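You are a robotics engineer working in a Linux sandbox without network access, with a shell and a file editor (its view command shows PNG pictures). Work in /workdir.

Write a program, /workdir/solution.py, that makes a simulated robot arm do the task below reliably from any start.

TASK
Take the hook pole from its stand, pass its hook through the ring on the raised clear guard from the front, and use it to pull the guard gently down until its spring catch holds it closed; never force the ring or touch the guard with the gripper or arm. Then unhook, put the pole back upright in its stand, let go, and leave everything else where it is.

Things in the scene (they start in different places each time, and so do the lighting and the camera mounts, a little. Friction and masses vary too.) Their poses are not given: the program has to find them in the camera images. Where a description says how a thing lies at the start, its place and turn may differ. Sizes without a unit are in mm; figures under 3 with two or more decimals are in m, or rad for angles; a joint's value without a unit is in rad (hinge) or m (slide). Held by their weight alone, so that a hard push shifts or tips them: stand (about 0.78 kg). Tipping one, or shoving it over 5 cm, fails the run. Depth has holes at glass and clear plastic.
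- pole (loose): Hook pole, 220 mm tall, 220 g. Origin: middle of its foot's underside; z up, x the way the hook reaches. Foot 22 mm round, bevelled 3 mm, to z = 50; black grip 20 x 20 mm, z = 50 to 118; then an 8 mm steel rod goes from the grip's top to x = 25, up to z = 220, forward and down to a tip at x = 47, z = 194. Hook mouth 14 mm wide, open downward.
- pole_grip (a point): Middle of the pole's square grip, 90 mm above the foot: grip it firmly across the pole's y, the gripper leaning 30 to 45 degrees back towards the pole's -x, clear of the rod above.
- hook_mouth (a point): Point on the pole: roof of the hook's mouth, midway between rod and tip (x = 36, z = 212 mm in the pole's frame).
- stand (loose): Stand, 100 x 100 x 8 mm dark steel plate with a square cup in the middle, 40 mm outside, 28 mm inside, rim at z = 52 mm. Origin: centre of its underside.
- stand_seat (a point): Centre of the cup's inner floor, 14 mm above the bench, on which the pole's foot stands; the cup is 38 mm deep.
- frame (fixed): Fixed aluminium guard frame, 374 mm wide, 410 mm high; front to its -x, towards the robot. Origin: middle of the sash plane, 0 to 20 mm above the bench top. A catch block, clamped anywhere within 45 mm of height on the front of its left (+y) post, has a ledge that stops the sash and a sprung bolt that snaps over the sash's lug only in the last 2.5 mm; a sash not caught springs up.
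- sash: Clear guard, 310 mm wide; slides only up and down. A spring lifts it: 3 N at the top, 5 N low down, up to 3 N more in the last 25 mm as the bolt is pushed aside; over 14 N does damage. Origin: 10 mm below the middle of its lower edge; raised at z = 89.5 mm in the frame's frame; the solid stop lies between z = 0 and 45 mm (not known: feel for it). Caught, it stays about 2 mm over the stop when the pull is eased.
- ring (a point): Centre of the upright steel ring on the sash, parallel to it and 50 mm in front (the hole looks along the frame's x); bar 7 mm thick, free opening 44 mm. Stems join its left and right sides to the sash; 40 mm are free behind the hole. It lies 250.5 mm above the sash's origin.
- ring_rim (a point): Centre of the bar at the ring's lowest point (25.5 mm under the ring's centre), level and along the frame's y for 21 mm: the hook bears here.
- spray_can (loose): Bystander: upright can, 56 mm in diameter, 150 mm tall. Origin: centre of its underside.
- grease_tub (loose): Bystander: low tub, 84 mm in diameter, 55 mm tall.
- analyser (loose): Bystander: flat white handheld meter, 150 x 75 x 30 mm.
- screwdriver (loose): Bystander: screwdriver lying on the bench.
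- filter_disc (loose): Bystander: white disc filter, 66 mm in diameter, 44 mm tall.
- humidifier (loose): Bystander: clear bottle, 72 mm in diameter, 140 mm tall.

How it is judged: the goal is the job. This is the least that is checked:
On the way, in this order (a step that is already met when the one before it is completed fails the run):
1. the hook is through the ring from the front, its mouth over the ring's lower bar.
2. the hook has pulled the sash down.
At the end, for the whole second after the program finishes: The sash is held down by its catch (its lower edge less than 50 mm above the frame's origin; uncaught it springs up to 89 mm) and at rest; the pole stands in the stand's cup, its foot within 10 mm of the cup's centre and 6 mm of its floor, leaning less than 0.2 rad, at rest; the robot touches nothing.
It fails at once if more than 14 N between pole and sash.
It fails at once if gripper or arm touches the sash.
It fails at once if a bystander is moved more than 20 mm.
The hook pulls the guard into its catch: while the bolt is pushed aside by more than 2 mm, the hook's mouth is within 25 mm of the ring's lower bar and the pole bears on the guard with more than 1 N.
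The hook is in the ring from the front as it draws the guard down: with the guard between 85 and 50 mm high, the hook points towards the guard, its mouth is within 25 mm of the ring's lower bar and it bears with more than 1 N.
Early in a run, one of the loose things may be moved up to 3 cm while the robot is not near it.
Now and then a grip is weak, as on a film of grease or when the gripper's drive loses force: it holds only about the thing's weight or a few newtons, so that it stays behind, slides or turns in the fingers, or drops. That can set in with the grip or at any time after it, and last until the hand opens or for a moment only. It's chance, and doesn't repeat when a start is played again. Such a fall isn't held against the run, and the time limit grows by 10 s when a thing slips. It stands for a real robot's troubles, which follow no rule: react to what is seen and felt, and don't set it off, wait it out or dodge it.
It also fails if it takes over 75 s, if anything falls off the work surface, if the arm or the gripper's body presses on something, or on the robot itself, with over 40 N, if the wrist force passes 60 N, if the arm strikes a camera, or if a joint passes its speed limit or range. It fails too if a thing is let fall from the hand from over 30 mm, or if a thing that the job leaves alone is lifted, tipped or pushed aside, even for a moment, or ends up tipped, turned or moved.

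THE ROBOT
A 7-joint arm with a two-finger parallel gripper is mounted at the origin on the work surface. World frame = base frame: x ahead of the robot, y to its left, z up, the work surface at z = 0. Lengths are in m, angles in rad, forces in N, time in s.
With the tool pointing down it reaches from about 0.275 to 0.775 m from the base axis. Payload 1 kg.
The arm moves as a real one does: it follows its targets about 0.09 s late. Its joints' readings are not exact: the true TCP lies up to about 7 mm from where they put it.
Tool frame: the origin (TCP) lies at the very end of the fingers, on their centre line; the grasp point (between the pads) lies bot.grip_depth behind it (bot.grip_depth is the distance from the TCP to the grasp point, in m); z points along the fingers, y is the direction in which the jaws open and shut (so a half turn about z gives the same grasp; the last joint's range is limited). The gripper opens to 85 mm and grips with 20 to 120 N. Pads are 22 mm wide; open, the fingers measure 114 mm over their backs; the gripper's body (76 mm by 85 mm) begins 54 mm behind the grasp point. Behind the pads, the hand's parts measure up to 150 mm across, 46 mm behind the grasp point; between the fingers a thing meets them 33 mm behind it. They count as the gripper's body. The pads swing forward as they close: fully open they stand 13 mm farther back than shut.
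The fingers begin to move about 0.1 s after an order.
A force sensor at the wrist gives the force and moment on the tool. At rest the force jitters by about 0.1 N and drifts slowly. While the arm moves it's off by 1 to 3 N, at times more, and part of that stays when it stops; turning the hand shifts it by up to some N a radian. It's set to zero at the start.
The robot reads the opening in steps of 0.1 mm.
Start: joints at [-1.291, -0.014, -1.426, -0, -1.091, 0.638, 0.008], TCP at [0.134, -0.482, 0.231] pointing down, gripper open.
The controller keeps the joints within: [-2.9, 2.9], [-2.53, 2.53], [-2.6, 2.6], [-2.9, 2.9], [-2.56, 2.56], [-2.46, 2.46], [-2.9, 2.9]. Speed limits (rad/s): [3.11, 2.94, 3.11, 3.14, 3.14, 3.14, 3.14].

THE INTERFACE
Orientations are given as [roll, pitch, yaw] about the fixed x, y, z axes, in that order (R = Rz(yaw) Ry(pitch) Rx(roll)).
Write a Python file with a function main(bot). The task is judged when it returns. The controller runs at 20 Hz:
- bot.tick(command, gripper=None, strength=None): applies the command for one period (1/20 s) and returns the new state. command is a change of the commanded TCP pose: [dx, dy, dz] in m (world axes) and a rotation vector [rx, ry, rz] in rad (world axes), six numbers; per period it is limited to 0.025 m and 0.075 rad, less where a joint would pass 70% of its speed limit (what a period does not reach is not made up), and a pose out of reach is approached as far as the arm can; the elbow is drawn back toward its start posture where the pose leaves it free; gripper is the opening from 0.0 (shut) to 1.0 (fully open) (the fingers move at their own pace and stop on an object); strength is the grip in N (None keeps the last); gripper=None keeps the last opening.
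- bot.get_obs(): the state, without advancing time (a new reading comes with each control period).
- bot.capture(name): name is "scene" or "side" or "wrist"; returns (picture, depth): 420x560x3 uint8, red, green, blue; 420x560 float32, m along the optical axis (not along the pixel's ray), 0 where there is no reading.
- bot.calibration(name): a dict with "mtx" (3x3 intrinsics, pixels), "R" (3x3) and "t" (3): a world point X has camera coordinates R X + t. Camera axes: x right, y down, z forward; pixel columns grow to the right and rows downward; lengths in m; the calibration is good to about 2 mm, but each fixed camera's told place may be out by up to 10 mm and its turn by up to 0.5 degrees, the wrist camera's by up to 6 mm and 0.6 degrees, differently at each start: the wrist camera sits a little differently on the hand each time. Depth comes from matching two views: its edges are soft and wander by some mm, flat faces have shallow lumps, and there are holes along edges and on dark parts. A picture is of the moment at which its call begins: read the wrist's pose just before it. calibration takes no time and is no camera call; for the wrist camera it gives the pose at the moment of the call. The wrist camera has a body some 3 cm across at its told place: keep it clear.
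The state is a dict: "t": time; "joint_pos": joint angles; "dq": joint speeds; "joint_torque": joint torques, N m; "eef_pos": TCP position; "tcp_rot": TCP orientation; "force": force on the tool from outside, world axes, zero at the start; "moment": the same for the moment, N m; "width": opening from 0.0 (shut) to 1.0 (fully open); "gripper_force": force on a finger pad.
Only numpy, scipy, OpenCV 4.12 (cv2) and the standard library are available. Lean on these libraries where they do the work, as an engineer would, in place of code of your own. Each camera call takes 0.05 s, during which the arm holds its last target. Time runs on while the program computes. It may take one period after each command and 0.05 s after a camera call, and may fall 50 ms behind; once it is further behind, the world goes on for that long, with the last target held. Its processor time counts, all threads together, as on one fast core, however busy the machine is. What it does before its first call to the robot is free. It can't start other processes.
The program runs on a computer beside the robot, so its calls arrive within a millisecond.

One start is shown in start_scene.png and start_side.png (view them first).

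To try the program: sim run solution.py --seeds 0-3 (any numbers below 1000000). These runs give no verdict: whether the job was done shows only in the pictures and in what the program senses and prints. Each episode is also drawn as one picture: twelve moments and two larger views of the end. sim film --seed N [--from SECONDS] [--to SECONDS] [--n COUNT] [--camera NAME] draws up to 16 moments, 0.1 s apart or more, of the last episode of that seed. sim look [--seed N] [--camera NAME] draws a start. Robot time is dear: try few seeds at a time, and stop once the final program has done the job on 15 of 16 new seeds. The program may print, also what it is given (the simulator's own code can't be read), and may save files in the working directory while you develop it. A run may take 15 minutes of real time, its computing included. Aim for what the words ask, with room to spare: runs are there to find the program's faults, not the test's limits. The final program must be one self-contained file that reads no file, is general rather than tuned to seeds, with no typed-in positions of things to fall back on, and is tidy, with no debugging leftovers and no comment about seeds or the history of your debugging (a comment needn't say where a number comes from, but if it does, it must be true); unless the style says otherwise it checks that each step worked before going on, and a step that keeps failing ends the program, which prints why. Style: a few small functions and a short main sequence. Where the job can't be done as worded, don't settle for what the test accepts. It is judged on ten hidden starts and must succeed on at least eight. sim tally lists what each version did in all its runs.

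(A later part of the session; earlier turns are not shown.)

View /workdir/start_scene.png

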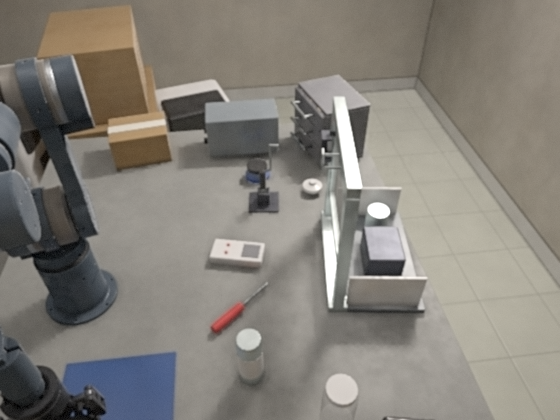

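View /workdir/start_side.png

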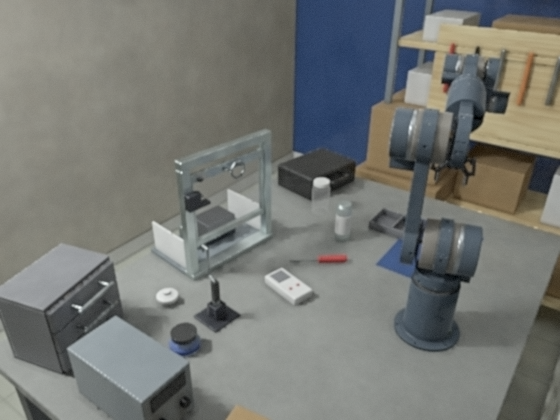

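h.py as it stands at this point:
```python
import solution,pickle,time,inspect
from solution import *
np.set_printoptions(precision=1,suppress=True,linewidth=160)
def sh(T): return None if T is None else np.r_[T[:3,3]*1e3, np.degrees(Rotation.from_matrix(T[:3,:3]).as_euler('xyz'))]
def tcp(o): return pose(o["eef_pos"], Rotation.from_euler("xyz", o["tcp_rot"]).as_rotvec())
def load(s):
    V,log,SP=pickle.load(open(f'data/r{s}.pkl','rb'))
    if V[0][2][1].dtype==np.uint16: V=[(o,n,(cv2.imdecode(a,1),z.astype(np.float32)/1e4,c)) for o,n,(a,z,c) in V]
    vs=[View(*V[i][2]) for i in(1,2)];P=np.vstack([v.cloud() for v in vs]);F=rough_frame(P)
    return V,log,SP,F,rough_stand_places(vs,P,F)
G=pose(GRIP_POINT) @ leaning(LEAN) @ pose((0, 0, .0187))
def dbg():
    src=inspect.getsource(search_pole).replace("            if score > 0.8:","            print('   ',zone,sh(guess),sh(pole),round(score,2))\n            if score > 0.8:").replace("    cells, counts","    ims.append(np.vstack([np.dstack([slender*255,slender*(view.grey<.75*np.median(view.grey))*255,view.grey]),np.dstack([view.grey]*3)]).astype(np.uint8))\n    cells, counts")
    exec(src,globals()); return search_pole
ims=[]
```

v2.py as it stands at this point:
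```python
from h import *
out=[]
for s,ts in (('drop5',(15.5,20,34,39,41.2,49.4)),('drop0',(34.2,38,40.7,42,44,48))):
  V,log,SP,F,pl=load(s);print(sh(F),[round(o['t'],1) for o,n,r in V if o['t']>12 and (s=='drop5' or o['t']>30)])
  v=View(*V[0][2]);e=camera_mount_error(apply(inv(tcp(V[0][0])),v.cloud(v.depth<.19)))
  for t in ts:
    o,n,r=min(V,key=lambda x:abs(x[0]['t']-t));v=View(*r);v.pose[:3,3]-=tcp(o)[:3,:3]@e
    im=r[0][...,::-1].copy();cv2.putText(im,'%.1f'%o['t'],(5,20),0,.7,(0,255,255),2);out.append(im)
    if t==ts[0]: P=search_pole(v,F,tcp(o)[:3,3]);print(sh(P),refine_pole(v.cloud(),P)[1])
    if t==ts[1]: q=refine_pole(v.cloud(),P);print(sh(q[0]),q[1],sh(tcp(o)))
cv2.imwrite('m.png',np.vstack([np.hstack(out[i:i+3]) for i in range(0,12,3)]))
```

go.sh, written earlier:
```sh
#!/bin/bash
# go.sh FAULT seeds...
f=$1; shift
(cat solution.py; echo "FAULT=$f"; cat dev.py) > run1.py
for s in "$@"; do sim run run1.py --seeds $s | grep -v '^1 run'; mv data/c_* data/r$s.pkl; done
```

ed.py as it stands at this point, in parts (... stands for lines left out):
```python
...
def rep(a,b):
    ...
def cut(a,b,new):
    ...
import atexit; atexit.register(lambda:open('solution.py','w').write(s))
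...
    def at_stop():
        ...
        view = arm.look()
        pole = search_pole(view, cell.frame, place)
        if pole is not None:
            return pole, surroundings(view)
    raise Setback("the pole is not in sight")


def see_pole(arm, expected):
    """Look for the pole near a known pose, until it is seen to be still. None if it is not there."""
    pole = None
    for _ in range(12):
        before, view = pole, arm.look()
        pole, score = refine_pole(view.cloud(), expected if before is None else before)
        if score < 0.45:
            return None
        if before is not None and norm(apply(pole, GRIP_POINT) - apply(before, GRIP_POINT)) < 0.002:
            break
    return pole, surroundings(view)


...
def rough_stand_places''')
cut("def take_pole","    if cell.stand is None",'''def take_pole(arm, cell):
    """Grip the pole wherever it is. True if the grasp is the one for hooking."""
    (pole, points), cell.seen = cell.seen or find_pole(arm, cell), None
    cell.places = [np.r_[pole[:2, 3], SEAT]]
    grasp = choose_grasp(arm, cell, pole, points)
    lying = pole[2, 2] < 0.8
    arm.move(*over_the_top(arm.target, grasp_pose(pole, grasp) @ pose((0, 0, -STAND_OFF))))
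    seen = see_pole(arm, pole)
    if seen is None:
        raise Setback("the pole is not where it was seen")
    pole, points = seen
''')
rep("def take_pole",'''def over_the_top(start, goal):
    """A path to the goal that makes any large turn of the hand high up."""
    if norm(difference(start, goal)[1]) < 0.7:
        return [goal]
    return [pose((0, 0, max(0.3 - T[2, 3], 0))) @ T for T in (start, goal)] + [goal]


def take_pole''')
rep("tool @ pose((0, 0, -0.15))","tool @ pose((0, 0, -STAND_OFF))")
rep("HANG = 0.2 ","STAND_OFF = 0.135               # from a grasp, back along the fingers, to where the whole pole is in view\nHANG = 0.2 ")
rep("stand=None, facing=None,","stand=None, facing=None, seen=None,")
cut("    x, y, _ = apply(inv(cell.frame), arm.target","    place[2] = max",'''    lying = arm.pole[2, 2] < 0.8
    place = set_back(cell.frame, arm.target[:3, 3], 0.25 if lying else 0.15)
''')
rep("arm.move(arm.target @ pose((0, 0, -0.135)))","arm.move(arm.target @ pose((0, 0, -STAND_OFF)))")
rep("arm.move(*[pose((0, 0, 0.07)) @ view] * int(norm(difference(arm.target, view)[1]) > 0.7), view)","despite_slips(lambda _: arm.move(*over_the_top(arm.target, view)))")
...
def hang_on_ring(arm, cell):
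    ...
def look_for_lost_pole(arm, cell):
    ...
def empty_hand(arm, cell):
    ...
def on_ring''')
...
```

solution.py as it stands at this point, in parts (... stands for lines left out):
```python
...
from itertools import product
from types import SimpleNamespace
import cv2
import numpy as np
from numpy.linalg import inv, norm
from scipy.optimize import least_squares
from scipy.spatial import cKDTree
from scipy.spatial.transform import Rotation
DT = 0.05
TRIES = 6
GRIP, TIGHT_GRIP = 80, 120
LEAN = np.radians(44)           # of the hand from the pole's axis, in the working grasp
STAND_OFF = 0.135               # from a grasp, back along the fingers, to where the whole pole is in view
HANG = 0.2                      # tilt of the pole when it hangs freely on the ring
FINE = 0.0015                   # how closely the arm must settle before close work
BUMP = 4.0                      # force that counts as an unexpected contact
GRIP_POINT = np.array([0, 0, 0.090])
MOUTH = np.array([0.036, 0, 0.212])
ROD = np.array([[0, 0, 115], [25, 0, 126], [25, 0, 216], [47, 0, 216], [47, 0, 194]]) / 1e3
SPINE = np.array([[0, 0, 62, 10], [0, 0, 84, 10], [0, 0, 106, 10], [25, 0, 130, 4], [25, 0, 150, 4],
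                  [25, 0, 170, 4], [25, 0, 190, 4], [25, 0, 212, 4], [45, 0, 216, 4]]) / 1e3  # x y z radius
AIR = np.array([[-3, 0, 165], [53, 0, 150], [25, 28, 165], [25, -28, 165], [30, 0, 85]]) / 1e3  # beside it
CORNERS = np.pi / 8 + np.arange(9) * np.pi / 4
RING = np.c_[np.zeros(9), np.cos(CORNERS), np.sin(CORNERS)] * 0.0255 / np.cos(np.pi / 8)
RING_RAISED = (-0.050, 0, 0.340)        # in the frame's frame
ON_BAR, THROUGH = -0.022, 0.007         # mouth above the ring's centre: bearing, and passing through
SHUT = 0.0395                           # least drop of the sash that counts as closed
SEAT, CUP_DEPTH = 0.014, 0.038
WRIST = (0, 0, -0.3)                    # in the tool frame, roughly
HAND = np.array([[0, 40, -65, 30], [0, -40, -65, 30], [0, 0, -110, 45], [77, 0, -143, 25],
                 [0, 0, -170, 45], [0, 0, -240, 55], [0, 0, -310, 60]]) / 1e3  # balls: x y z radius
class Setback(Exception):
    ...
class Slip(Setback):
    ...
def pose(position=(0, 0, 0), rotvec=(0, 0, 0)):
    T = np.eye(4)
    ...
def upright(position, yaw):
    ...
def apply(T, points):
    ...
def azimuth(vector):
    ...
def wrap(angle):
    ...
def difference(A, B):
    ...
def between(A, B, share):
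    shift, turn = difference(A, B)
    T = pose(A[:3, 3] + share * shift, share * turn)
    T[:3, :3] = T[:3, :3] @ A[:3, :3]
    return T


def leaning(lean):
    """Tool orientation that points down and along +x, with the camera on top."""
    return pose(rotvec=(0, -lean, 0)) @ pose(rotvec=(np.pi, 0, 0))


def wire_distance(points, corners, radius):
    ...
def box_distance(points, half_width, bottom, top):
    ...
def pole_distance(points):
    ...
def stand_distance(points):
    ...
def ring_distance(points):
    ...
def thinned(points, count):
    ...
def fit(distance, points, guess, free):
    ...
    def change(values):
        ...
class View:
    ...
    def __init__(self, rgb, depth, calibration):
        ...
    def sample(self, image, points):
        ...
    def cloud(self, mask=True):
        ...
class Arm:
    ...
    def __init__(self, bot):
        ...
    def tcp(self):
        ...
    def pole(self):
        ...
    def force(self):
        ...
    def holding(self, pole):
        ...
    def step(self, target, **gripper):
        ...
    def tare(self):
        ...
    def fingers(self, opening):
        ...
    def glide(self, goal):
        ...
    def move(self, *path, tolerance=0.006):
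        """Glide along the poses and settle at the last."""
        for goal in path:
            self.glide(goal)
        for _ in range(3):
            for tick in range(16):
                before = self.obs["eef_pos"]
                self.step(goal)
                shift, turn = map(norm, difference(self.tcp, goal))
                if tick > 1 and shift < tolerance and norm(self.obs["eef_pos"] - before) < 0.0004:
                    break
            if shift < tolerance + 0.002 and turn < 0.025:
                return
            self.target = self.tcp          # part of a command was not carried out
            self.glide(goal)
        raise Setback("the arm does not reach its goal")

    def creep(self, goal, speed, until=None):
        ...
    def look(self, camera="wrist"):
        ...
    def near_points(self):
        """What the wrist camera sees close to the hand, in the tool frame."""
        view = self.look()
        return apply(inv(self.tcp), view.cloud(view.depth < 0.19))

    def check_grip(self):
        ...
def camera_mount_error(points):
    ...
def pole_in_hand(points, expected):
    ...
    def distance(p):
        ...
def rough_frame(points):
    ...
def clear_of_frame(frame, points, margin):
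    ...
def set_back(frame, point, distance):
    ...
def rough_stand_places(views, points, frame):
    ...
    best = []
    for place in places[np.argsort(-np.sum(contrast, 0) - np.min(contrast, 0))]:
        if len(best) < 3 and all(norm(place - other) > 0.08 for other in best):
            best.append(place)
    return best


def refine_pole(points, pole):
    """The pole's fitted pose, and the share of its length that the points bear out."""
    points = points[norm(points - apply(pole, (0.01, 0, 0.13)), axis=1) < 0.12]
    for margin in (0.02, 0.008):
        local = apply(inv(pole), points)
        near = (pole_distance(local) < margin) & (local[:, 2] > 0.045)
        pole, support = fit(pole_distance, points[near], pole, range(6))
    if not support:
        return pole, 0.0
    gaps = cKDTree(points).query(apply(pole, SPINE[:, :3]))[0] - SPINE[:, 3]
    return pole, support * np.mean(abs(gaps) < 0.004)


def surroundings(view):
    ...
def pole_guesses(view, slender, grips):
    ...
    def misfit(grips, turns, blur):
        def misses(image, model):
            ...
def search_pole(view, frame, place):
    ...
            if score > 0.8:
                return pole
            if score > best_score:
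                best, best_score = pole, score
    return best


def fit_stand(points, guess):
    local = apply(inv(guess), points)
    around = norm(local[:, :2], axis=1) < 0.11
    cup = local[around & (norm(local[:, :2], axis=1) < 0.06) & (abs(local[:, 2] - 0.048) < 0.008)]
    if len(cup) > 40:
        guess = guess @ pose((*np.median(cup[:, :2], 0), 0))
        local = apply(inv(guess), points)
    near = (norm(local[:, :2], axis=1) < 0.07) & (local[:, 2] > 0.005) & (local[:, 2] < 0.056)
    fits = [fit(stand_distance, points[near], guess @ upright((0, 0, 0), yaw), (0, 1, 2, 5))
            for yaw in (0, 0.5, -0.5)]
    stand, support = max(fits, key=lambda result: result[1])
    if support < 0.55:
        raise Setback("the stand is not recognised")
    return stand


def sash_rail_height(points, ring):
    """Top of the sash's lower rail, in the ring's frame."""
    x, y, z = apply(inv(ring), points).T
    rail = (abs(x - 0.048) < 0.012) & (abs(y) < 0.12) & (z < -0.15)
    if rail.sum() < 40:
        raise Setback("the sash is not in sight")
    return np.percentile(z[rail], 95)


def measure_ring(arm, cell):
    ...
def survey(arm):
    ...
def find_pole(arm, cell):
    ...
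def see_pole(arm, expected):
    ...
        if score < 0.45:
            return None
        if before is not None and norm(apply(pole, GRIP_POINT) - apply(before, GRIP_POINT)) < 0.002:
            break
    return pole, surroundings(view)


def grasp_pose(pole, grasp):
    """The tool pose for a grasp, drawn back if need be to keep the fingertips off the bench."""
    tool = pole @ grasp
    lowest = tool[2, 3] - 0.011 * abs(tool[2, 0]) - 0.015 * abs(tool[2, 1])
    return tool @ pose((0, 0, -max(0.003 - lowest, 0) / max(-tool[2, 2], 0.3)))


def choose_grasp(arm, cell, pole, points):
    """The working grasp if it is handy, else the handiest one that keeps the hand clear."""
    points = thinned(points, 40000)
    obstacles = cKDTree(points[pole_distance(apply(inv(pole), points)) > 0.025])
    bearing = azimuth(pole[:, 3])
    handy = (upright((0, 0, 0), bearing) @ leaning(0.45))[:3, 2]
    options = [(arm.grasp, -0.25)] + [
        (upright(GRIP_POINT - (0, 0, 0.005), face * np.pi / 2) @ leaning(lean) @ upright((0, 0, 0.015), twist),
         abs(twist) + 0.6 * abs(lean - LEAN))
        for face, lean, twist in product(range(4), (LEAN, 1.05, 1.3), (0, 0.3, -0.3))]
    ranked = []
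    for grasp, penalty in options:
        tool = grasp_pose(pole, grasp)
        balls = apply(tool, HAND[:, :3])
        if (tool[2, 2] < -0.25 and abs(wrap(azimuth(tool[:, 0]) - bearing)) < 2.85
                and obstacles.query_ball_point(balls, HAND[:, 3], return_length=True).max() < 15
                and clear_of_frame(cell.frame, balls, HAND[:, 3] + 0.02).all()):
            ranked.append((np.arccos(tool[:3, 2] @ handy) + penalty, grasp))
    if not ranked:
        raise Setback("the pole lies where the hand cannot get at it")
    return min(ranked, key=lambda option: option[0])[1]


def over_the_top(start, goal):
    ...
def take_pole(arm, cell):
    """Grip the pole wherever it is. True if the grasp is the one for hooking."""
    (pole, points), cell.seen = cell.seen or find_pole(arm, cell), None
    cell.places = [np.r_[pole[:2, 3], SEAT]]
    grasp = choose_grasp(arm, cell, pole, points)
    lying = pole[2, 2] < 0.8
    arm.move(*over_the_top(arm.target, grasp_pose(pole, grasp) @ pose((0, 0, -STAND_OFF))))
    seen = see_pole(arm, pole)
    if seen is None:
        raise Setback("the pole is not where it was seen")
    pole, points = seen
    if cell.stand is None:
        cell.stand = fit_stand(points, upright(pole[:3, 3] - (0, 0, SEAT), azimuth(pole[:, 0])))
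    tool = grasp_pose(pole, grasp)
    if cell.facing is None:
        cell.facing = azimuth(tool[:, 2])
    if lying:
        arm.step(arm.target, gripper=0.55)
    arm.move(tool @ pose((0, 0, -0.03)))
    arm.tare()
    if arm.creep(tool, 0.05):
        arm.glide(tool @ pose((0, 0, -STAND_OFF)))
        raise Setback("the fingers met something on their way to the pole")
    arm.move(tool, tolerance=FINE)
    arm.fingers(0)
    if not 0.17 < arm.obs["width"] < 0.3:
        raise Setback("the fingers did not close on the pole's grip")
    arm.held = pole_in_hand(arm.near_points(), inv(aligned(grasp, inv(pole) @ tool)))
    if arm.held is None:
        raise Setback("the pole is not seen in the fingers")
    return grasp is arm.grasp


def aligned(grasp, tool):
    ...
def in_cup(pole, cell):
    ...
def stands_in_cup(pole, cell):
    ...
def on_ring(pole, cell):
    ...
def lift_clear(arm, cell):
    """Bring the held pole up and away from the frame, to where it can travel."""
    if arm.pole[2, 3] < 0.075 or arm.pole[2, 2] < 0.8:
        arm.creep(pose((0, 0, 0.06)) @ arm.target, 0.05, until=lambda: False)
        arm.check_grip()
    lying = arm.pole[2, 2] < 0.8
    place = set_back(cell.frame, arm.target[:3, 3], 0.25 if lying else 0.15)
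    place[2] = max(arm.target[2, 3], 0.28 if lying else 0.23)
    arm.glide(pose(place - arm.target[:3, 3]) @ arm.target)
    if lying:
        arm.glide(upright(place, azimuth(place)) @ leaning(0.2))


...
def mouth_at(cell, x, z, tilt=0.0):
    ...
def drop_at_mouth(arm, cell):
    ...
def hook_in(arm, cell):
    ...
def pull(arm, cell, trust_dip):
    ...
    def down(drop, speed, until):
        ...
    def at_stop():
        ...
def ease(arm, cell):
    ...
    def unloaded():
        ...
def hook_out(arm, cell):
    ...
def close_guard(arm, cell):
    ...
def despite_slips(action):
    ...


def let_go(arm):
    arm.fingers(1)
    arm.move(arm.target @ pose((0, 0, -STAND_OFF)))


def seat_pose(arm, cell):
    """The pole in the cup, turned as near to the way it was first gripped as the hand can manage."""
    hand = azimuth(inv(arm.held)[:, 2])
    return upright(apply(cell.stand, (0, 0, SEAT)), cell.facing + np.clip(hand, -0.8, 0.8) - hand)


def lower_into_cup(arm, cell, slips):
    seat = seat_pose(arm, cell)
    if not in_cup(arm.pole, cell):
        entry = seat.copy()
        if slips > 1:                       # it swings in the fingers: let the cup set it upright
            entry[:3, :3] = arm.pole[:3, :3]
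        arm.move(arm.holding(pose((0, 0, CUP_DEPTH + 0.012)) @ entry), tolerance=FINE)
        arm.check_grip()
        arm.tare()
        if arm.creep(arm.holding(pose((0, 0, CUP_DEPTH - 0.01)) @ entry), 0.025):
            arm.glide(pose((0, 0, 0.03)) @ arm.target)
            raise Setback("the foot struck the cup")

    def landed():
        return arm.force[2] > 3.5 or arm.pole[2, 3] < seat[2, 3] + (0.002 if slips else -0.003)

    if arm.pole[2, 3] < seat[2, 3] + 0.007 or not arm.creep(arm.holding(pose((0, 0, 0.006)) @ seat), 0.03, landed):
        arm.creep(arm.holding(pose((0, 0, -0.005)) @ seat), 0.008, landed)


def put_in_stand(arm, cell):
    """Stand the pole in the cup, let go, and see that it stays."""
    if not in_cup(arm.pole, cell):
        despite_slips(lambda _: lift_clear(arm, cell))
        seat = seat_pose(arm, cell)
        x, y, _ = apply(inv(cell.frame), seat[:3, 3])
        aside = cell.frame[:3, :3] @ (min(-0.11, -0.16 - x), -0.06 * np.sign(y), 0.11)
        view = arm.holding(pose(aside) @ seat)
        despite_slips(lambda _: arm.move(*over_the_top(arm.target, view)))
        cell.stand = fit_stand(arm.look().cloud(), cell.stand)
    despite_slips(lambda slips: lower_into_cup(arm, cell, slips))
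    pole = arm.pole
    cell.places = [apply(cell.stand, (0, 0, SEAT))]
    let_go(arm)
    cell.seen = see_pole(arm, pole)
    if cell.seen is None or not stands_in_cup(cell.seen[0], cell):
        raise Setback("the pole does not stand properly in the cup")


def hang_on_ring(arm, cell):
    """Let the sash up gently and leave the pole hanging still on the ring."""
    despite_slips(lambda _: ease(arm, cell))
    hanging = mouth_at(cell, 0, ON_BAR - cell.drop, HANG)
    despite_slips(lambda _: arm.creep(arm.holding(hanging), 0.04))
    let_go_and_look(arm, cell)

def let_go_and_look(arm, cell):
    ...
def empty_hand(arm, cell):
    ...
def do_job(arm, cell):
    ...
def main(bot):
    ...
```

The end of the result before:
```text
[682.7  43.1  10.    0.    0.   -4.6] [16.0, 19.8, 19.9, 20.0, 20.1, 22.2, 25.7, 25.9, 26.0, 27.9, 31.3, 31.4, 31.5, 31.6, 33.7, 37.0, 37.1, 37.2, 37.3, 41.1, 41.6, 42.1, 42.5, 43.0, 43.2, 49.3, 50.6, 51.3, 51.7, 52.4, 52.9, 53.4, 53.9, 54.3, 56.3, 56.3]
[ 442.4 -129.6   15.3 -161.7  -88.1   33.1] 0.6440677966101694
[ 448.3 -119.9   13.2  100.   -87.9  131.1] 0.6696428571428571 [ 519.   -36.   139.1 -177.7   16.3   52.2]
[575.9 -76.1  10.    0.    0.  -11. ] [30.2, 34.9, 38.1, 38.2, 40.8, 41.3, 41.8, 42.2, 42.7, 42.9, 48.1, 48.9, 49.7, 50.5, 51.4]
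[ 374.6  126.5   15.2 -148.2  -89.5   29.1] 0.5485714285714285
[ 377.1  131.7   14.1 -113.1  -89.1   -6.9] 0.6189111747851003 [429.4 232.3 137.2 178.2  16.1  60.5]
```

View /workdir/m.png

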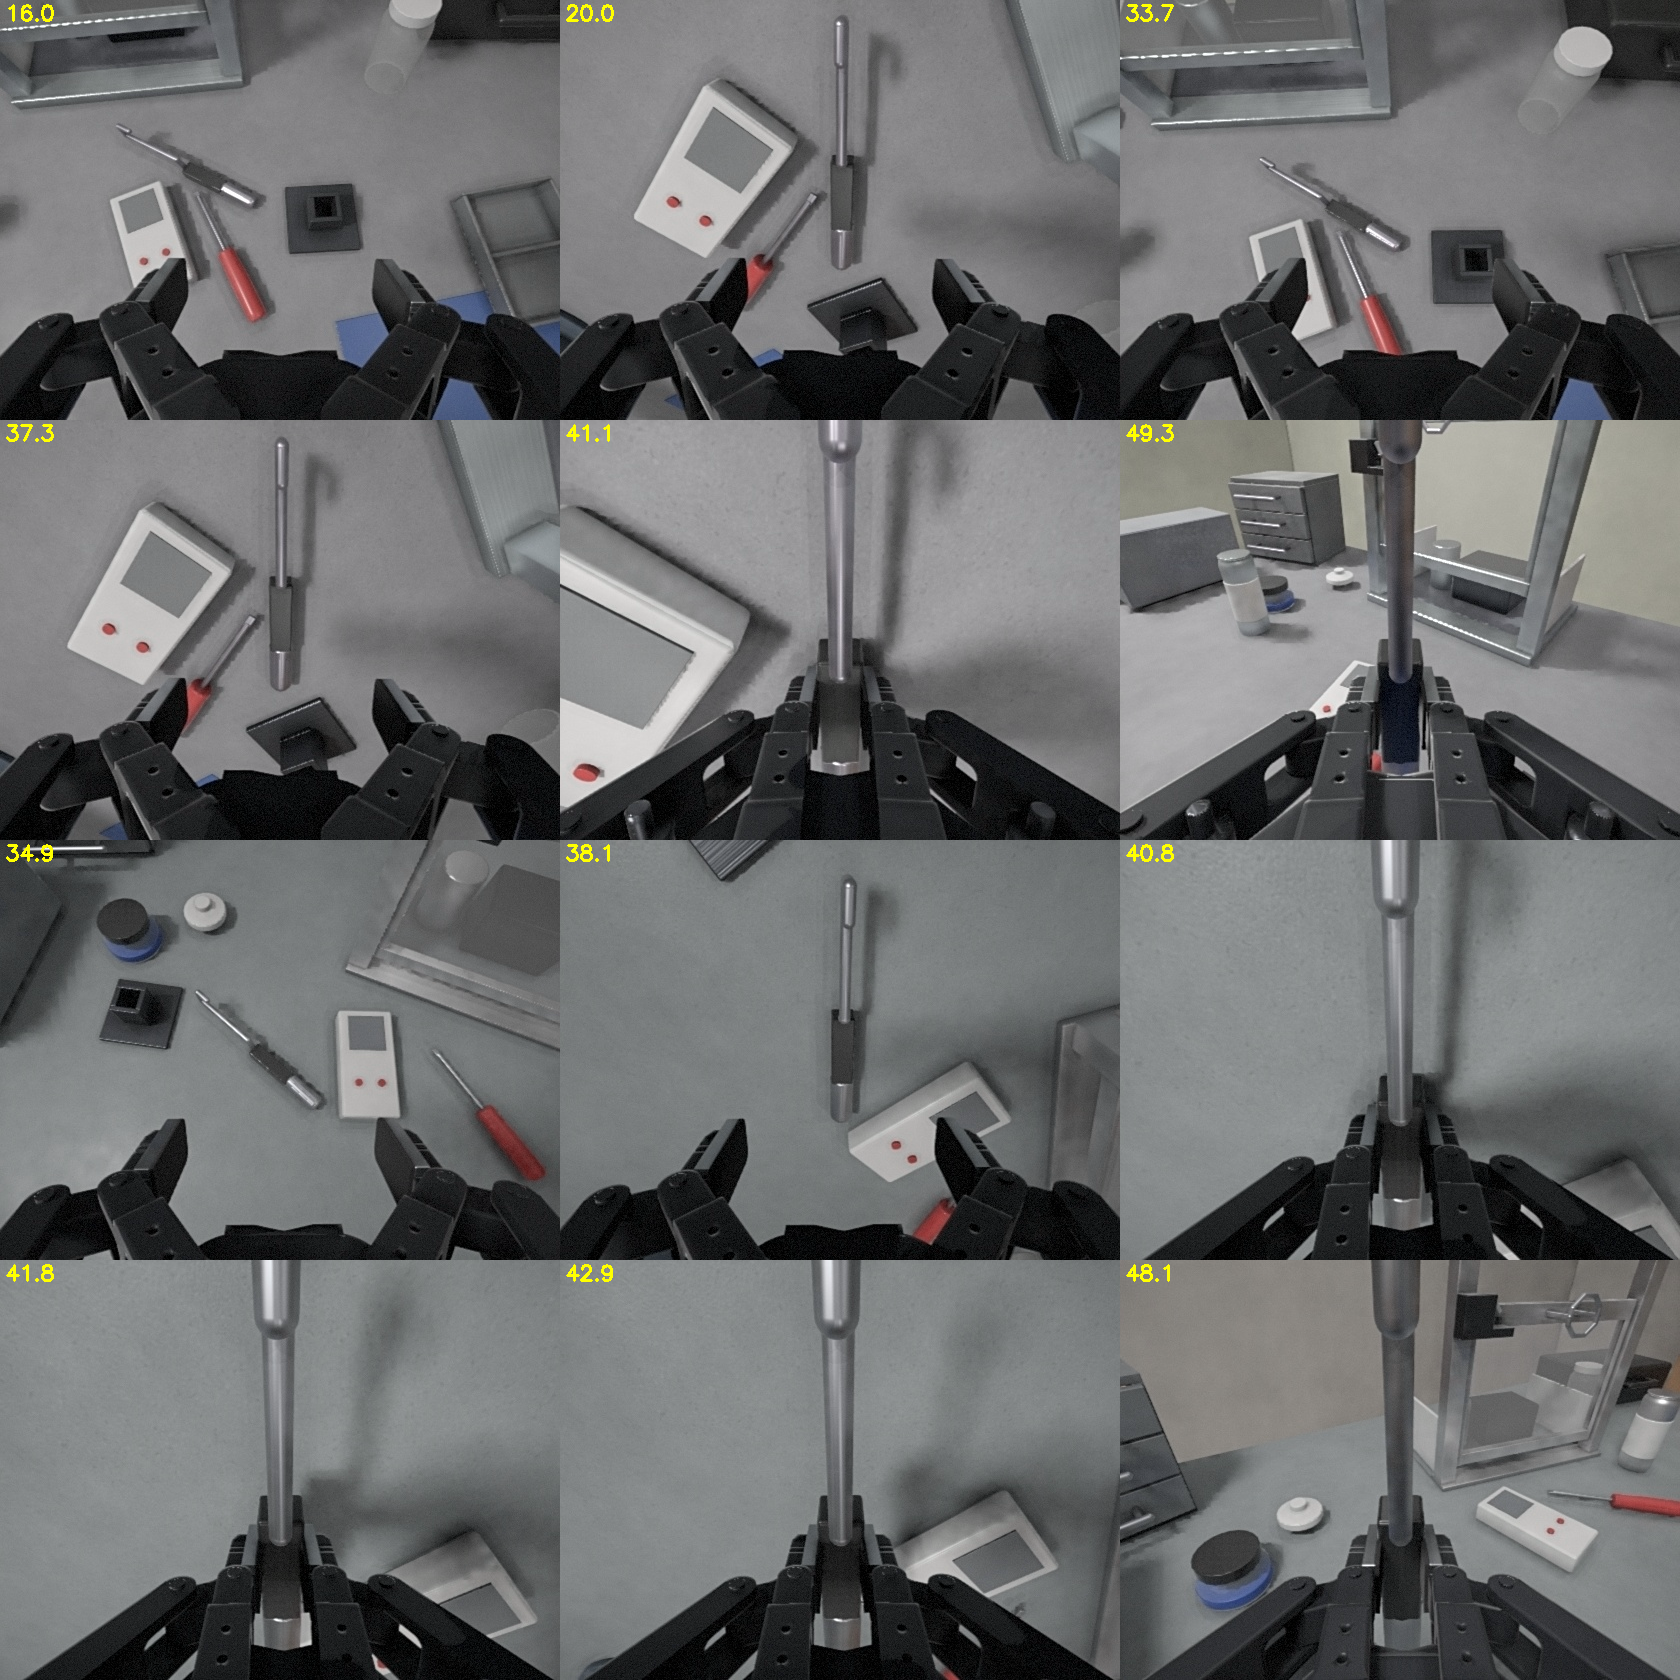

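```bash
cd /workdir; cat ed0.py - > ed.py <<'E'
rep("HANG = 0.2  ","HANG = 0.25 ")
rep("def refine_pole",'''def bench_height(points):
    level = points[abs(points[:, 2]) < 0.015, 2]
    return np.median(level) if len(level) else 0.0


def refine_pole''')
rep("refine_pole(view.cloud(), expected if before is None else before)","refine_pole(points[points[:, 2] > bench_height(points) + 0.006], pole)")
cut("    pole = None\n    for _ in range(12)","        pole, score = refine","""    for looks in range(12):
        before, view = pole, arm.look()
        points = view.cloud()
""")
rep("def see_pole(arm, expected)","def see_pole(arm, pole)")
rep("if before is not None and norm(apply(pole, GRIP_POINT) - apply(before, GRIP_POINT)) < 0.002","if looks and norm(apply(pole, GRIP_POINT) - apply(before, GRIP_POINT)) < 0.002")
cut("def fit_stand","def sash_rail",'''def fit_stand(points, guess):
    """The stand's pose, from points around a guess of it; None if its cup is not seen."""
    x, y, z = apply(inv(guess), points).T
    rim = (np.hypot(x, y) < 0.06) & (abs(z - 0.048) < 0.008)
    if rim.sum() < 100:
        return None
    guess = guess @ pose((np.median(x[rim]), np.median(y[rim]), 0))
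    x, y, z = apply(inv(guess), points).T
    near = points[(np.hypot(x, y) < 0.07) & (z > 0.005) & (z < 0.056)]
    fits = [fit(stand_distance, near, guess @ upright((0, 0, 0), yaw), (0, 1, 2, 5)) for yaw in (0, 0.5, -0.5)]
    stand, support = max(fits, key=lambda result: result[1])
    return stand if support > 0.6 and abs(stand[2, 3] - guess[2, 3]) < 0.006 else None


''')
rep("def grasp_pose(pole, grasp):","def grasp_pose(pole, grasp, bench):")
rep("max(0.003 - lowest, 0)","max(bench + 0.003 - lowest, 0)")
rep('''    points = thinned(points, 40000)
''','''    if on_ring(pole, cell):
        return arm.grasp
    points, bench = thinned(points, 40000), bench_height(points)
''')
rep("        tool = grasp_pose(pole, grasp)\n        balls","        tool = grasp_pose(pole, grasp, bench)\n        balls")
rep("                and clear_of_frame(cell.frame, balls","                and (pole_distance(apply(inv(pole), balls)) > HAND[:, 3]).all()\n                and clear_of_frame(cell.frame, balls")
rep("grasp_pose(pole, grasp) @ pose((0, 0, -STAND_OFF))","pole @ grasp @ pose((0, 0, -STAND_OFF))")
cut("    if cell.stand is None:","    if lying:\n        arm.step",'''    tool = grasp_pose(pole, grasp, bench_height(points))
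    if cell.stand is None:
        cell.stand = fit_stand(points, upright(pole[:3, 3] - (0, 0, SEAT), azimuth(pole[:, 0])))
        cell.facing = azimuth(tool[:, 2])
    if cell.stand is None:
        raise Setback("the pole is not standing in the stand")
''')
rep("max(0.3 - T[2, 3], 0)","max(0.27 - T[2, 3], 0)")
cut("def seat_pose","def put_in_stand",'''def seat_pose(arm, cell):
    """The pole in the cup. If it is needed again, its hook faces the first way as nearly as can be."""
    hand = azimuth(inv(arm.held)[:, 2])
    swing = np.clip(hand, -0.8, 0.8) if cell.drop < SHUT else 0
    return upright(apply(cell.stand, (0, 0, SEAT)), cell.facing + swing - hand)


def measure_stand(arm, cell):
    """Look past the held pole at the stand, which may have been moved."""
    seat = apply(cell.stand, (0, 0, SEAT))
    aside = cell.frame[:3, :3] @ (-0.11, -0.06 * np.sign(apply(inv(cell.frame), seat)[1]), 0.11)
    view = upright(set_back(cell.frame, seat + aside, 0.2), cell.facing) @ arm.grasp
    despite_slips(lambda _: arm.move(*over_the_top(arm.target, view)))
    stand = fit_stand(arm.look().cloud(), cell.stand)
    if stand is not None:
        cell.stand = stand


def lower_into_cup(arm, cell, slips):
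    def raised(pole, height):
        return arm.holding(pose((0, 0, height)) @ pole)

    def landed():
        return arm.force[2] > 3.5 or (slips and arm.pole[2, 3] < seat[2, 3] + 0.002)

    seat = seat_pose(arm, cell)
    if not in_cup(arm.pole, cell):
        entry = seat.copy()
        if slips > 1:                       # it swings in the fingers: let the cup set it upright
            entry[:3, :3] = arm.pole[:3, :3]
        arm.move(raised(entry, CUP_DEPTH + 0.012), tolerance=FINE)
        arm.check_grip()
        arm.tare()
        if arm.creep(raised(entry, CUP_DEPTH - 0.008), 0.03):
            arm.glide(raised(entry, CUP_DEPTH + 0.03))
            raise Setback("the foot struck the cup")
    elif abs(difference(arm.pole, seat)[1][2]) > 0.3:
        arm.move(raised(seat, 0.008))       # turn it round in the cup
        arm.tare()
    if arm.pole[2, 3] > seat[2, 3] + 0.009 and arm.creep(raised(seat, 0.005), 0.035, landed):
        return
    if not arm.creep(raised(seat, -0.006), 0.009, landed):
        arm.glide(raised(seat, CUP_DEPTH + 0.03))
        raise Setback("the cup's floor was not felt")


''')
cut("        seat = seat_pose(arm, cell)\n        x, y, _","    despite_slips(lambda slips","        measure_stand(arm, cell)\n")
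cut("    def glide","    def move",'''    def glide(self, *path):
        """Move smoothly through free space along the poses, rounding the corners."""
        start, force = self.target, self.obs["force"]
        spans = np.array([travel_time(A, B) for A, B in zip((start, *path), path)])
        begins = np.cumsum(np.r_[0, spans[:-1] - 0.3 * np.minimum(spans[:-1], spans[1:])])
        trail = [start]
        for time in np.arange(0, begins[-1] + spans[-1], DT) + DT:
            target = start
            for goal, share in zip(path, np.clip((time - begins) / spans, 0, 1)):
                target = between(target, goal, (1 - np.cos(np.pi * share)) / 2)
            self.step(target)
            trail.append(target)
            if norm(self.obs["force"] - force) > 12 + 3 * norm(difference(start, target)[1]):
                for target in trail[:-8:-1]:
                    self.step(target)
                raise Setback("the arm ran into something")

''')
rep('''        for goal in path:
            self.glide(goal)
        for _''','''        self.glide(*path)
        goal = path[-1]
        for _''')
rep("def leaning(",'''def travel_time(A, B):
    """Time for a free move; close to the base it is the base joint that sets the pace."""
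    shift, turn = map(norm, difference(A, B))
    swing = abs(wrap(azimuth(apply(B, WRIST)) - azimuth(apply(A, WRIST))))
    return max(shift / 0.24, turn / 0.85, swing / 0.7, np.sqrt(shift / 0.17), DT)


def leaning(''')
rep('''    arm.glide(pose(place - arm.target[:3, 3]) @ arm.target)
    if lying:
        arm.glide(upright(place, azimuth(place)) @ leaning(0.2))''','''    path = [pose(place - arm.target[:3, 3]) @ arm.target]
    if lying:
        path.append(upright(place, azimuth(place)) @ leaning(0.2))
    arm.glide(*path)''')
rep("    if arm.pole[2, 3] < 0.075 or arm.pole[2, 2] < 0.8:\n        arm.creep(pose((0, 0, 0.06)) @ arm.target, 0.05, until=lambda: False)",
"    rise = cell.stand[2, 3] + 0.068 - arm.pole[2, 3]\n    if rise > 0.005:\n        arm.creep(pose((0, 0, rise)) @ arm.target, 0.05, until=lambda: False)")
rep("TRIES = 6","TRIES = 8")
E
python3 ed.py;  ./go.sh "('take_pole',2.6,0.5,0.35)" 5;  ./go.sh "('hook_out',0.8,0.5,0.35)" 0
```

```text
seed 5: ran (66.48 s, 1.03 s of it while the program computed)
  peaks (forces smoothed over 0.04 s; joint_speed as a share of its limit): {'wrist_N': 19.4, 'joint_speed': 0.73}
  printed:
    FAULT at 12.15
    12.3 s: the grip has weakened
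    12.9 s: the pole has left the fingers
    22.8 s: the pole is not seen in the fingers
    31.3 s: the pole is not seen in the fingers
    39.7 s: the pole is not seen in the fingers
    48.2 s: the pole is not seen in the fingers
    56.6 s: the pole is not seen in the fingers
    65.0 s: the pole is not seen in the fingers
    giving up: too many setbacks
    measure_ring:1.1-3.6 find_pole:3.6-5.5 take_pole:3.6-9.6 hook_in:9.6-12.3 put_in_stand:12.3-12.9 let_go:12.9-14.9 find_pole:14.9-15.8 take_pole:14.9-22.8 let_go:22.8-24.6 find_pole:24.6-26.2 take_pole:24.6-31.3 let_go:31.3-33.1 find_pole:33.1-34.7 take_pole:33.1-39.7 let_go:39.7-41.5 find_pole:41.5-43.1 take_pole:41.5-48.2 let_go:48.2-50.0 find_pole:50.0-51.6 take_pole:50.0-56.6 let_go:56.6-58.5 find_pole:58.5-60.0 take_pole:58.5-65.0
    peak [] q [1.82 1.32 2.53 0.9  2.05 0.97 1.13]
seed 5 drawn, picture: /workdir/pics/film_32_5.png
seed 0: ran (53.58 s, 0.43 s of it while the program computed)
  peaks (forces smoothed over 0.04 s; joint_speed as a share of its limit): {'wrist_N': 17.18, 'joint_speed': 0.67}
  printed:
    FAULT at 30.5917
    the grip has weakened
    31.3 s: the pole has left the fingers
    the pole moved 8 mm in the fingers
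    done: the sash is caught 63 mm down and the pole is in its stand
    measure_ring:1.1-3.1 find_pole:3.1-5.3 take_pole:3.1-9.5 hook_in:9.5-16.2 pull:16.2-25.6 ease:25.6-25.9 hook_out:25.9-29.7 put_in_stand:29.7-31.3 let_go:31.3-33.5 find_pole:33.5-34.5 take_pole:33.5-39.6 lower_into_cup:44.3-50.0 let_go:50.0-52.0 put_in_stand:39.6-52.1
    peak [('pull', 8.9), ('ease', 7.5), ('lower_into_cup', 4.6)] q [1.82 1.17 2.49 1.74 1.61 0.87 2.49]
seed 0 drawn, picture: /workdir/pics/film_33_0.png
```

```bash
cd /workdir; cp data/r5.pkl data/rdrop5.pkl; cp data/r0.pkl data/rdrop0.pkl; cat > v2.py <<'E'
from h import *
out=[]
for s,ts in (('drop5',(19,22.8,31.3)),('drop0',(37,39.6,41))):
  V,log,SP,F,pl=load(s)
  v=View(*V[0][2]);e=camera_mount_error(apply(inv(tcp(V[0][0])),v.cloud(v.depth<.19)))
  for t in ts:
    o,n,r=min(V,key=lambda x:abs(x[0]['t']-t));v=View(*r);v.pose[:3,3]-=tcp(o)[:3,:3]@e
    im=r[0][...,::-1].copy();cv2.putText(im,'%.1f'%o['t'],(5,20),0,.7,(0,255,255),2);out.append(im);print(bench_height(v.cloud()),sh(tcp(o)))
  for o,c,k in log:
    if ts[1]-1.5<o['t']<ts[1]+.1: print(round(o['t'],2),o['eef_pos']*1e3,o['force'],round(o['width'],2))
cv2.imwrite('m.png',np.vstack([np.hstack(out[i:i+3]) for i in range(0,6,3)]))
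E
python3 v2.py
```

View /workdir/m.png

View /workdir/pics/film_33_0.png

```text
0.0028550059668230876 [ 545.7  -31.2  132.5 -179.9   15.6   46.6]
0.0035173411431500823 [ 524.2  -53.9    9.1 -179.9   15.8   46.7]
0.0035086816597819925 [ 523.8  -54.2    9.2 -179.3   15.8   46.8]
21.32 [519.9 -52.8  12. ] [ 1.2 -3.4  0.9] 0.55
21.38 [520.  -52.9  12. ] [ 0.8 -3.2  1. ] 0.55
21.43 [520.  -52.9  12. ] [ 0.8 -3.7  0.9] 0.55
21.48 [520.1 -53.   12. ] [ 0.8 -3.6  0.8] 0.55
21.52 [520.1 -53.   12. ] [ 0.8 -3.5  0.6] 0.55
21.57 [520.2 -53.1  12. ] [ 0.5 -3.4  0.9] 0.55
21.62 [520.3 -53.1  12. ] [ 0.7 -3.3  0.7] 0.55
21.68 [520.3 -53.1  12. ] [ 0.6 -3.3  0.8] 0.55
21.73 [520.4 -53.1  12.1] [ 0.5 -3.5  0.6] 0.55
21.77 [520.4 -53.1  12.1] [ 0.4 -3.5  0.9] 0.55
21.82 [520.5 -53.1  12. ] [ 0.9 -3.3  0.7] 0.55
21.88 [520.5 -53.1  12. ] [ 0.6 -3.3  0.5] 0.55
21.93 [520.6 -53.1  12.1] [ 0.6 -3.3  0.8] 0.55
21.98 [520.6 -53.1  12. ] [ 0.5 -3.3  0.6] 0.55
22.02 [520.7 -53.2  12.1] [ 0.4 -3.4  0.7] 0.55
22.07 [520.7 -53.7  12.1] [ 1.1 -3.   1. ] 0.55
22.12 [520.2 -55.   11.7] [-0.2 -2.6  0.2] 0.55
22.18 [521.1 -55.8  10.7] [ 0.4 -3.4  0.6] 0.55
22.23 [523.1 -55.6   9.7] [ 1.2 -3.1  0.4] 0.55
22.27 [524.3 -55.    9. ] [ 0.6 -2.8  0.8] 0.55
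22.32 [524.5 -54.6   8.8] [ 0.7 -3.1  0.6] 0.55
22.38 [524.4 -54.4   8.8] [ 0.2 -3.   1.2] 0.55
22.43 [524.3 -54.3   8.8] [ 0.5 -3.2  1. ] 0.55
22.48 [524.2 -54.2   8.8] [ 0.3 -3.5  0.8] 0.55
22.52 [524.2 -54.1   8.8] [ 0.3 -3.6  0.6] 0.48
22.57 [524.2 -54.    8.9] [ 0.4 -3.6  0.6] 0.39
22.62 [524.2 -54.    8.9] [ 0.3 -3.5  0.6] 0.31
22.68 [524.1 -53.9   8.9] [ 0.3 -1.8 13.4] 0.22
22.73 [524.2 -53.9   9.1] [ 0.4 -1.5  9.6] 0.21
22.77 [524.2 -53.9   9.1] [ 0.5 -2.1  9.1] 0.21
22.88 [524.2 -53.9   9.1] [ 0.4 -2.1  9.1] 0.21
0.0038352102351042333 [427.2 264.9 130.7 178.4  16.   63.1]
0.003862267602855407 [ 415.5  228.3    9.9 -179.8   15.8   63.7]
0.003759985639149893 [ 415.9  228.    65.1 -179.9   15.8   63.7]
38.11 [419.1 235.2  38.7] [-6.4 -9.8  1.7] 0.55
38.16 [419.2 235.3  38.7] [-6.2 -9.9  1.5] 0.55
38.21 [419.3 235.3  38.6] [ -6.  -10.    1.6] 0.55
38.26 [419.4 235.5  38.6] [-6.3 -9.9  1.5] 0.55
38.31 [419.7 235.7  38.5] [-5.9 -9.8  1.8] 0.55
38.36 [420.  235.9  37.7] [ -6.1 -10.    2.3] 0.55
38.41 [419.9 235.9  36. ] [ -6.  -10.3   2.2] 0.55
38.46 [419.3 235.2  33.7] [-6.  -9.9  2.2] 0.55
38.51 [418.5 234.3  31.1] [ -6.4 -10.4   2. ] 0.55
38.56 [417.8 233.4  28.4] [-6.6 -9.8  2. ] 0.55
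38.61 [417.2 232.6  25.7] [-6.9 -9.5  1.2] 0.55
38.66 [416.8 231.9  23.2] [-6.5 -9.7  1.5] 0.55
38.71 [416.5 231.3  20.9] [ -5.7 -10.    1.4] 0.55
38.76 [416.2 230.8  18.6] [ -5.4 -10.    1.9] 0.55
38.81 [415.9 230.2  16.3] [-6.1 -9.7  1.6] 0.55
38.86 [415.6 229.7  14.1] [-6.4 -9.6  2.2] 0.55
38.91 [415.2 229.2  11.9] [ -5.9 -10.1   1.7] 0.55
38.96 [414.7 228.6  10.4] [-5.7 -9.3  1.5] 0.55
39.01 [414.3 228.3   9.8] [-6.3 -9.8  1.6] 0.55
39.06 [414.4 228.4   9.7] [-6.2 -9.4  1.9] 0.55
39.11 [414.6 228.4   9.7] [-6.4 -9.1  1.7] 0.55
39.16 [414.6 228.5   9.7] [-6.4 -9.3  1.8] 0.55
39.21 [414.7 228.5   9.7] [-6.5 -9.3  1.8] 0.55
39.26 [414.7 228.6   9.7] [-6.3 -9.3  1.6] 0.55
39.31 [414.8 228.6   9.7] [-6.4 -9.4  1.7] 0.55
39.36 [415.1 228.4   9.7] [-6.5 -9.2  1.7] 0.48
39.41 [415.2 228.3   9.8] [-6.2 -9.5  1.6] 0.39
39.46 [415.3 228.3   9.8] [-6.2 -9.3  1.8] 0.31
39.51 [415.4 228.3   9.8] [-8.4 -8.6 13.3] 0.22
39.56 [415.5 228.3   9.9] [-7.4 -7.  17.9] 0.21
39.61 [415.5 228.3   9.9] [-7.2 -6.7 18.7] 0.21
```

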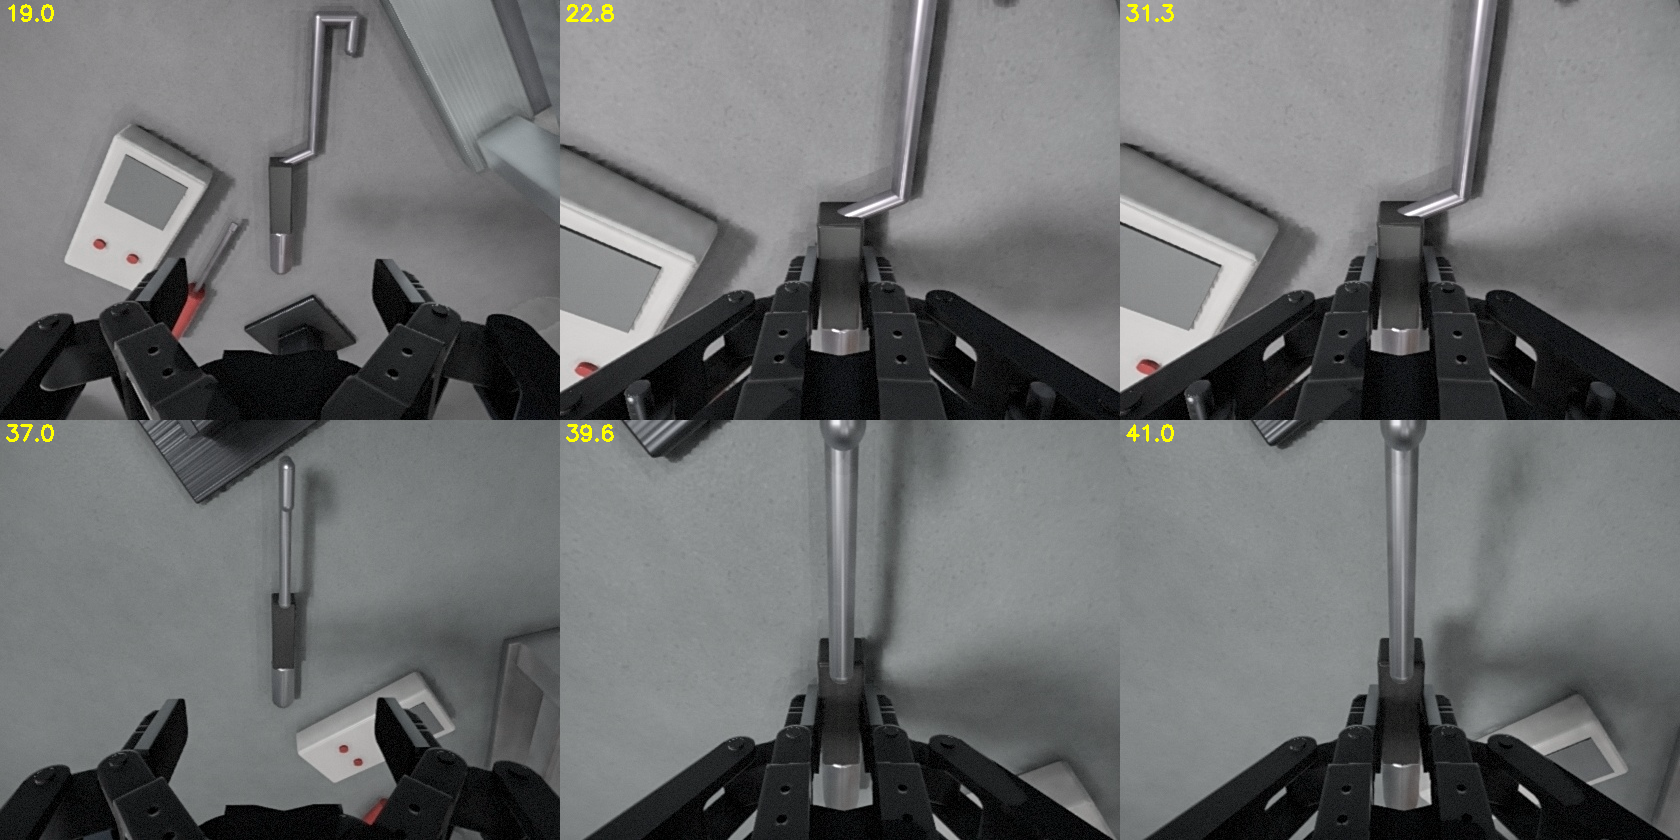

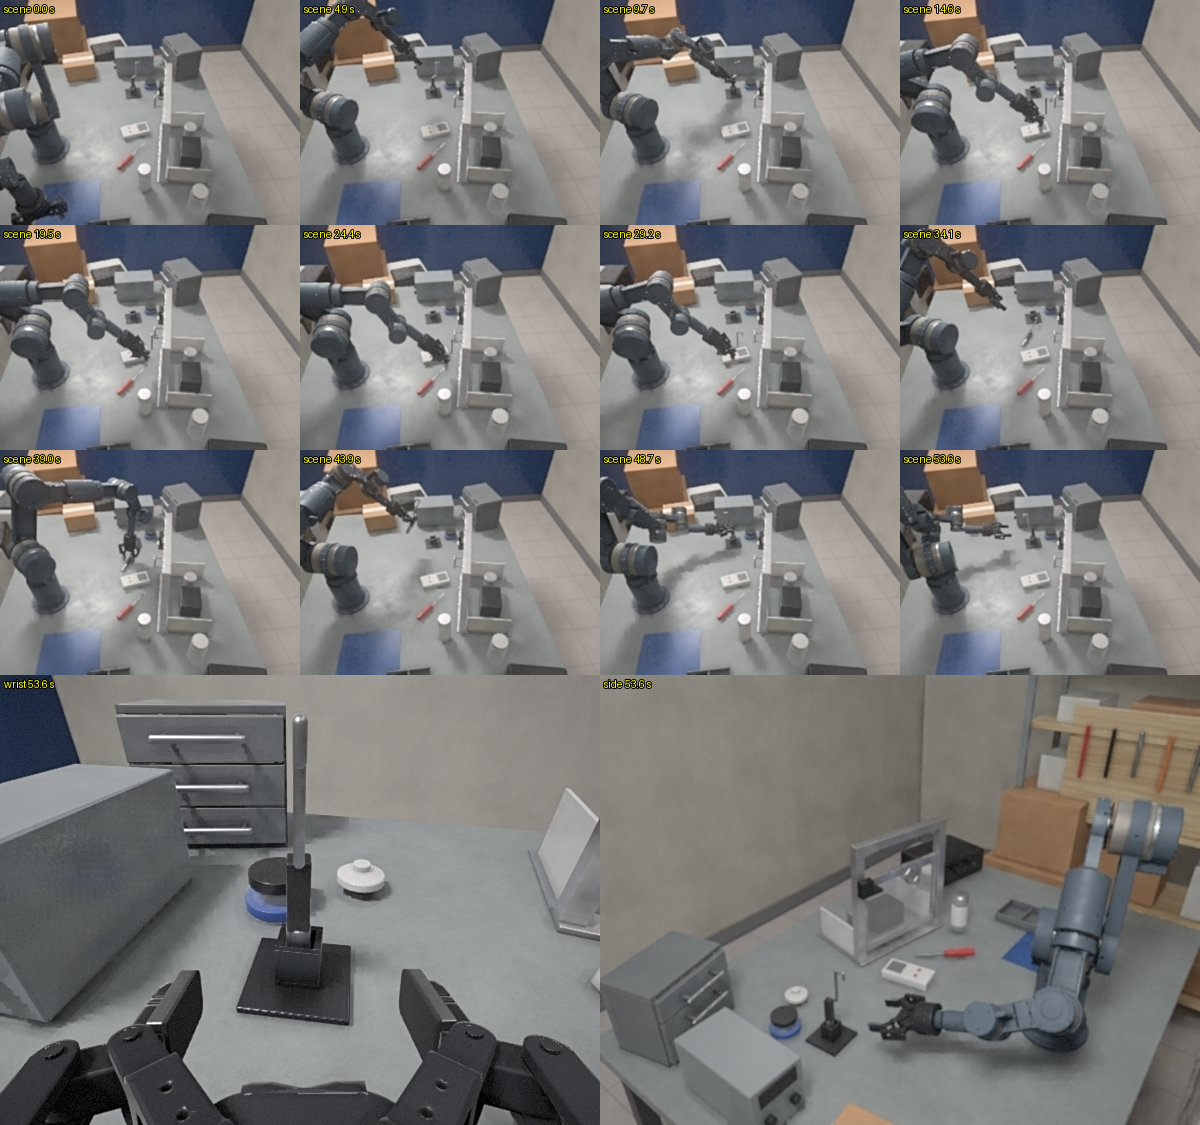

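```bash
cd /workdir; cat ed0.py - > ed.py <<'E'
rep("apply(inv(self.tcp), view.cloud(view.depth < 0.19))","apply(inv(self.tcp), off_bench(view.cloud(view.depth < 0.19)))")
rep("def refine_pole",'''def off_bench(points):
    return points[points[:, 2] > bench_height(points) + 0.006]


def refine_pole''')
rep('''        points = view.cloud()
        pole, score = refine_pole(points[points[:, 2] > bench_height(points) + 0.006], pole)''','''        pole, score = refine_pole(off_bench(view.cloud()), pole)''')
rep("0.6 * abs(lean - LEAN)","1.2 * (lean - LEAN)")
E
python3 ed.py;  ./go.sh "('take_pole',2.6,0.5,0.35)" 5;  ./go.sh "('take_pole',3.0,0.5,0.35)" 10
```

```text
seed 5: ran (76.24 s, 0.74 s of it while the program computed)
  peaks (forces smoothed over 0.04 s; joint_speed as a share of its limit): {'wrist_N': 8.36, 'joint_speed': 0.73}
  printed:
    FAULT at 12.2
    12.3 s: the grip has weakened
    12.9 s: the pole has left the fingers
    done: the sash is caught 65 mm down and the pole is in its stand
    measure_ring:1.1-3.6 find_pole:3.6-5.5 take_pole:3.6-9.6 hook_in:9.6-12.3 put_in_stand:12.3-12.9 let_go:12.9-15.0 find_pole:15.0-15.9 take_pole:15.0-22.6 lower_into_cup:28.9-34.8 let_go:34.8-36.5 put_in_stand:22.6-36.6 take_pole:36.6-45.1 hook_in:45.1-51.3 pull:51.3-61.1 ease:61.1-61.3 hook_out:61.3-65.1 lower_into_cup:68.3-72.5 let_go:72.5-74.6 put_in_stand:65.1-74.7
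    peak [('lower_into_cup', 6.2), ('pull', 9.4), ('ease', 7.7), ('lower_into_cup', 4.1)] q [1.89 1.44 2.58 1.06 2.05 0.92 2.42]
seed 5 drawn, picture: /workdir/pics/film_34_5.png
seed 10: ran (49.66 s, 0.56 s of it while the program computed)
  peaks (forces smoothed over 0.04 s; joint_speed as a share of its limit): {'wrist_N': 9.88, 'joint_speed': 0.54}
  printed:
    9.7 s: the grip has weakened
    FAULT at 12.4583
    15.3 s: the arm ran into something
    done: the sash is caught 54 mm down and the pole is in its stand
    measure_ring:1.1-3.5 find_pole:3.5-5.3 take_pole:3.5-9.5 hook_in:9.5-9.7 lower_into_cup:9.7-10.5 let_go:10.5-12.3 put_in_stand:9.7-12.3 take_pole:12.3-15.3 let_go:15.3-17.2 find_pole:17.2-18.1 take_pole:17.2-22.3 hook_in:22.3-28.4 pull:28.4-36.1 ease:36.1-36.4 hook_out:36.4-40.1 lower_into_cup:41.9-46.3 let_go:46.3-48.1 put_in_stand:40.1-48.1
    peak [('lower_into_cup', 4.8), ('pull', 8.1), ('ease', 7.7), ('lower_into_cup', 6.0)] q [1.36 0.92 2.37 0.86 1.22 0.82 1.54]
seed 10 drawn, picture: /workdir/pics/film_35_10.png
```

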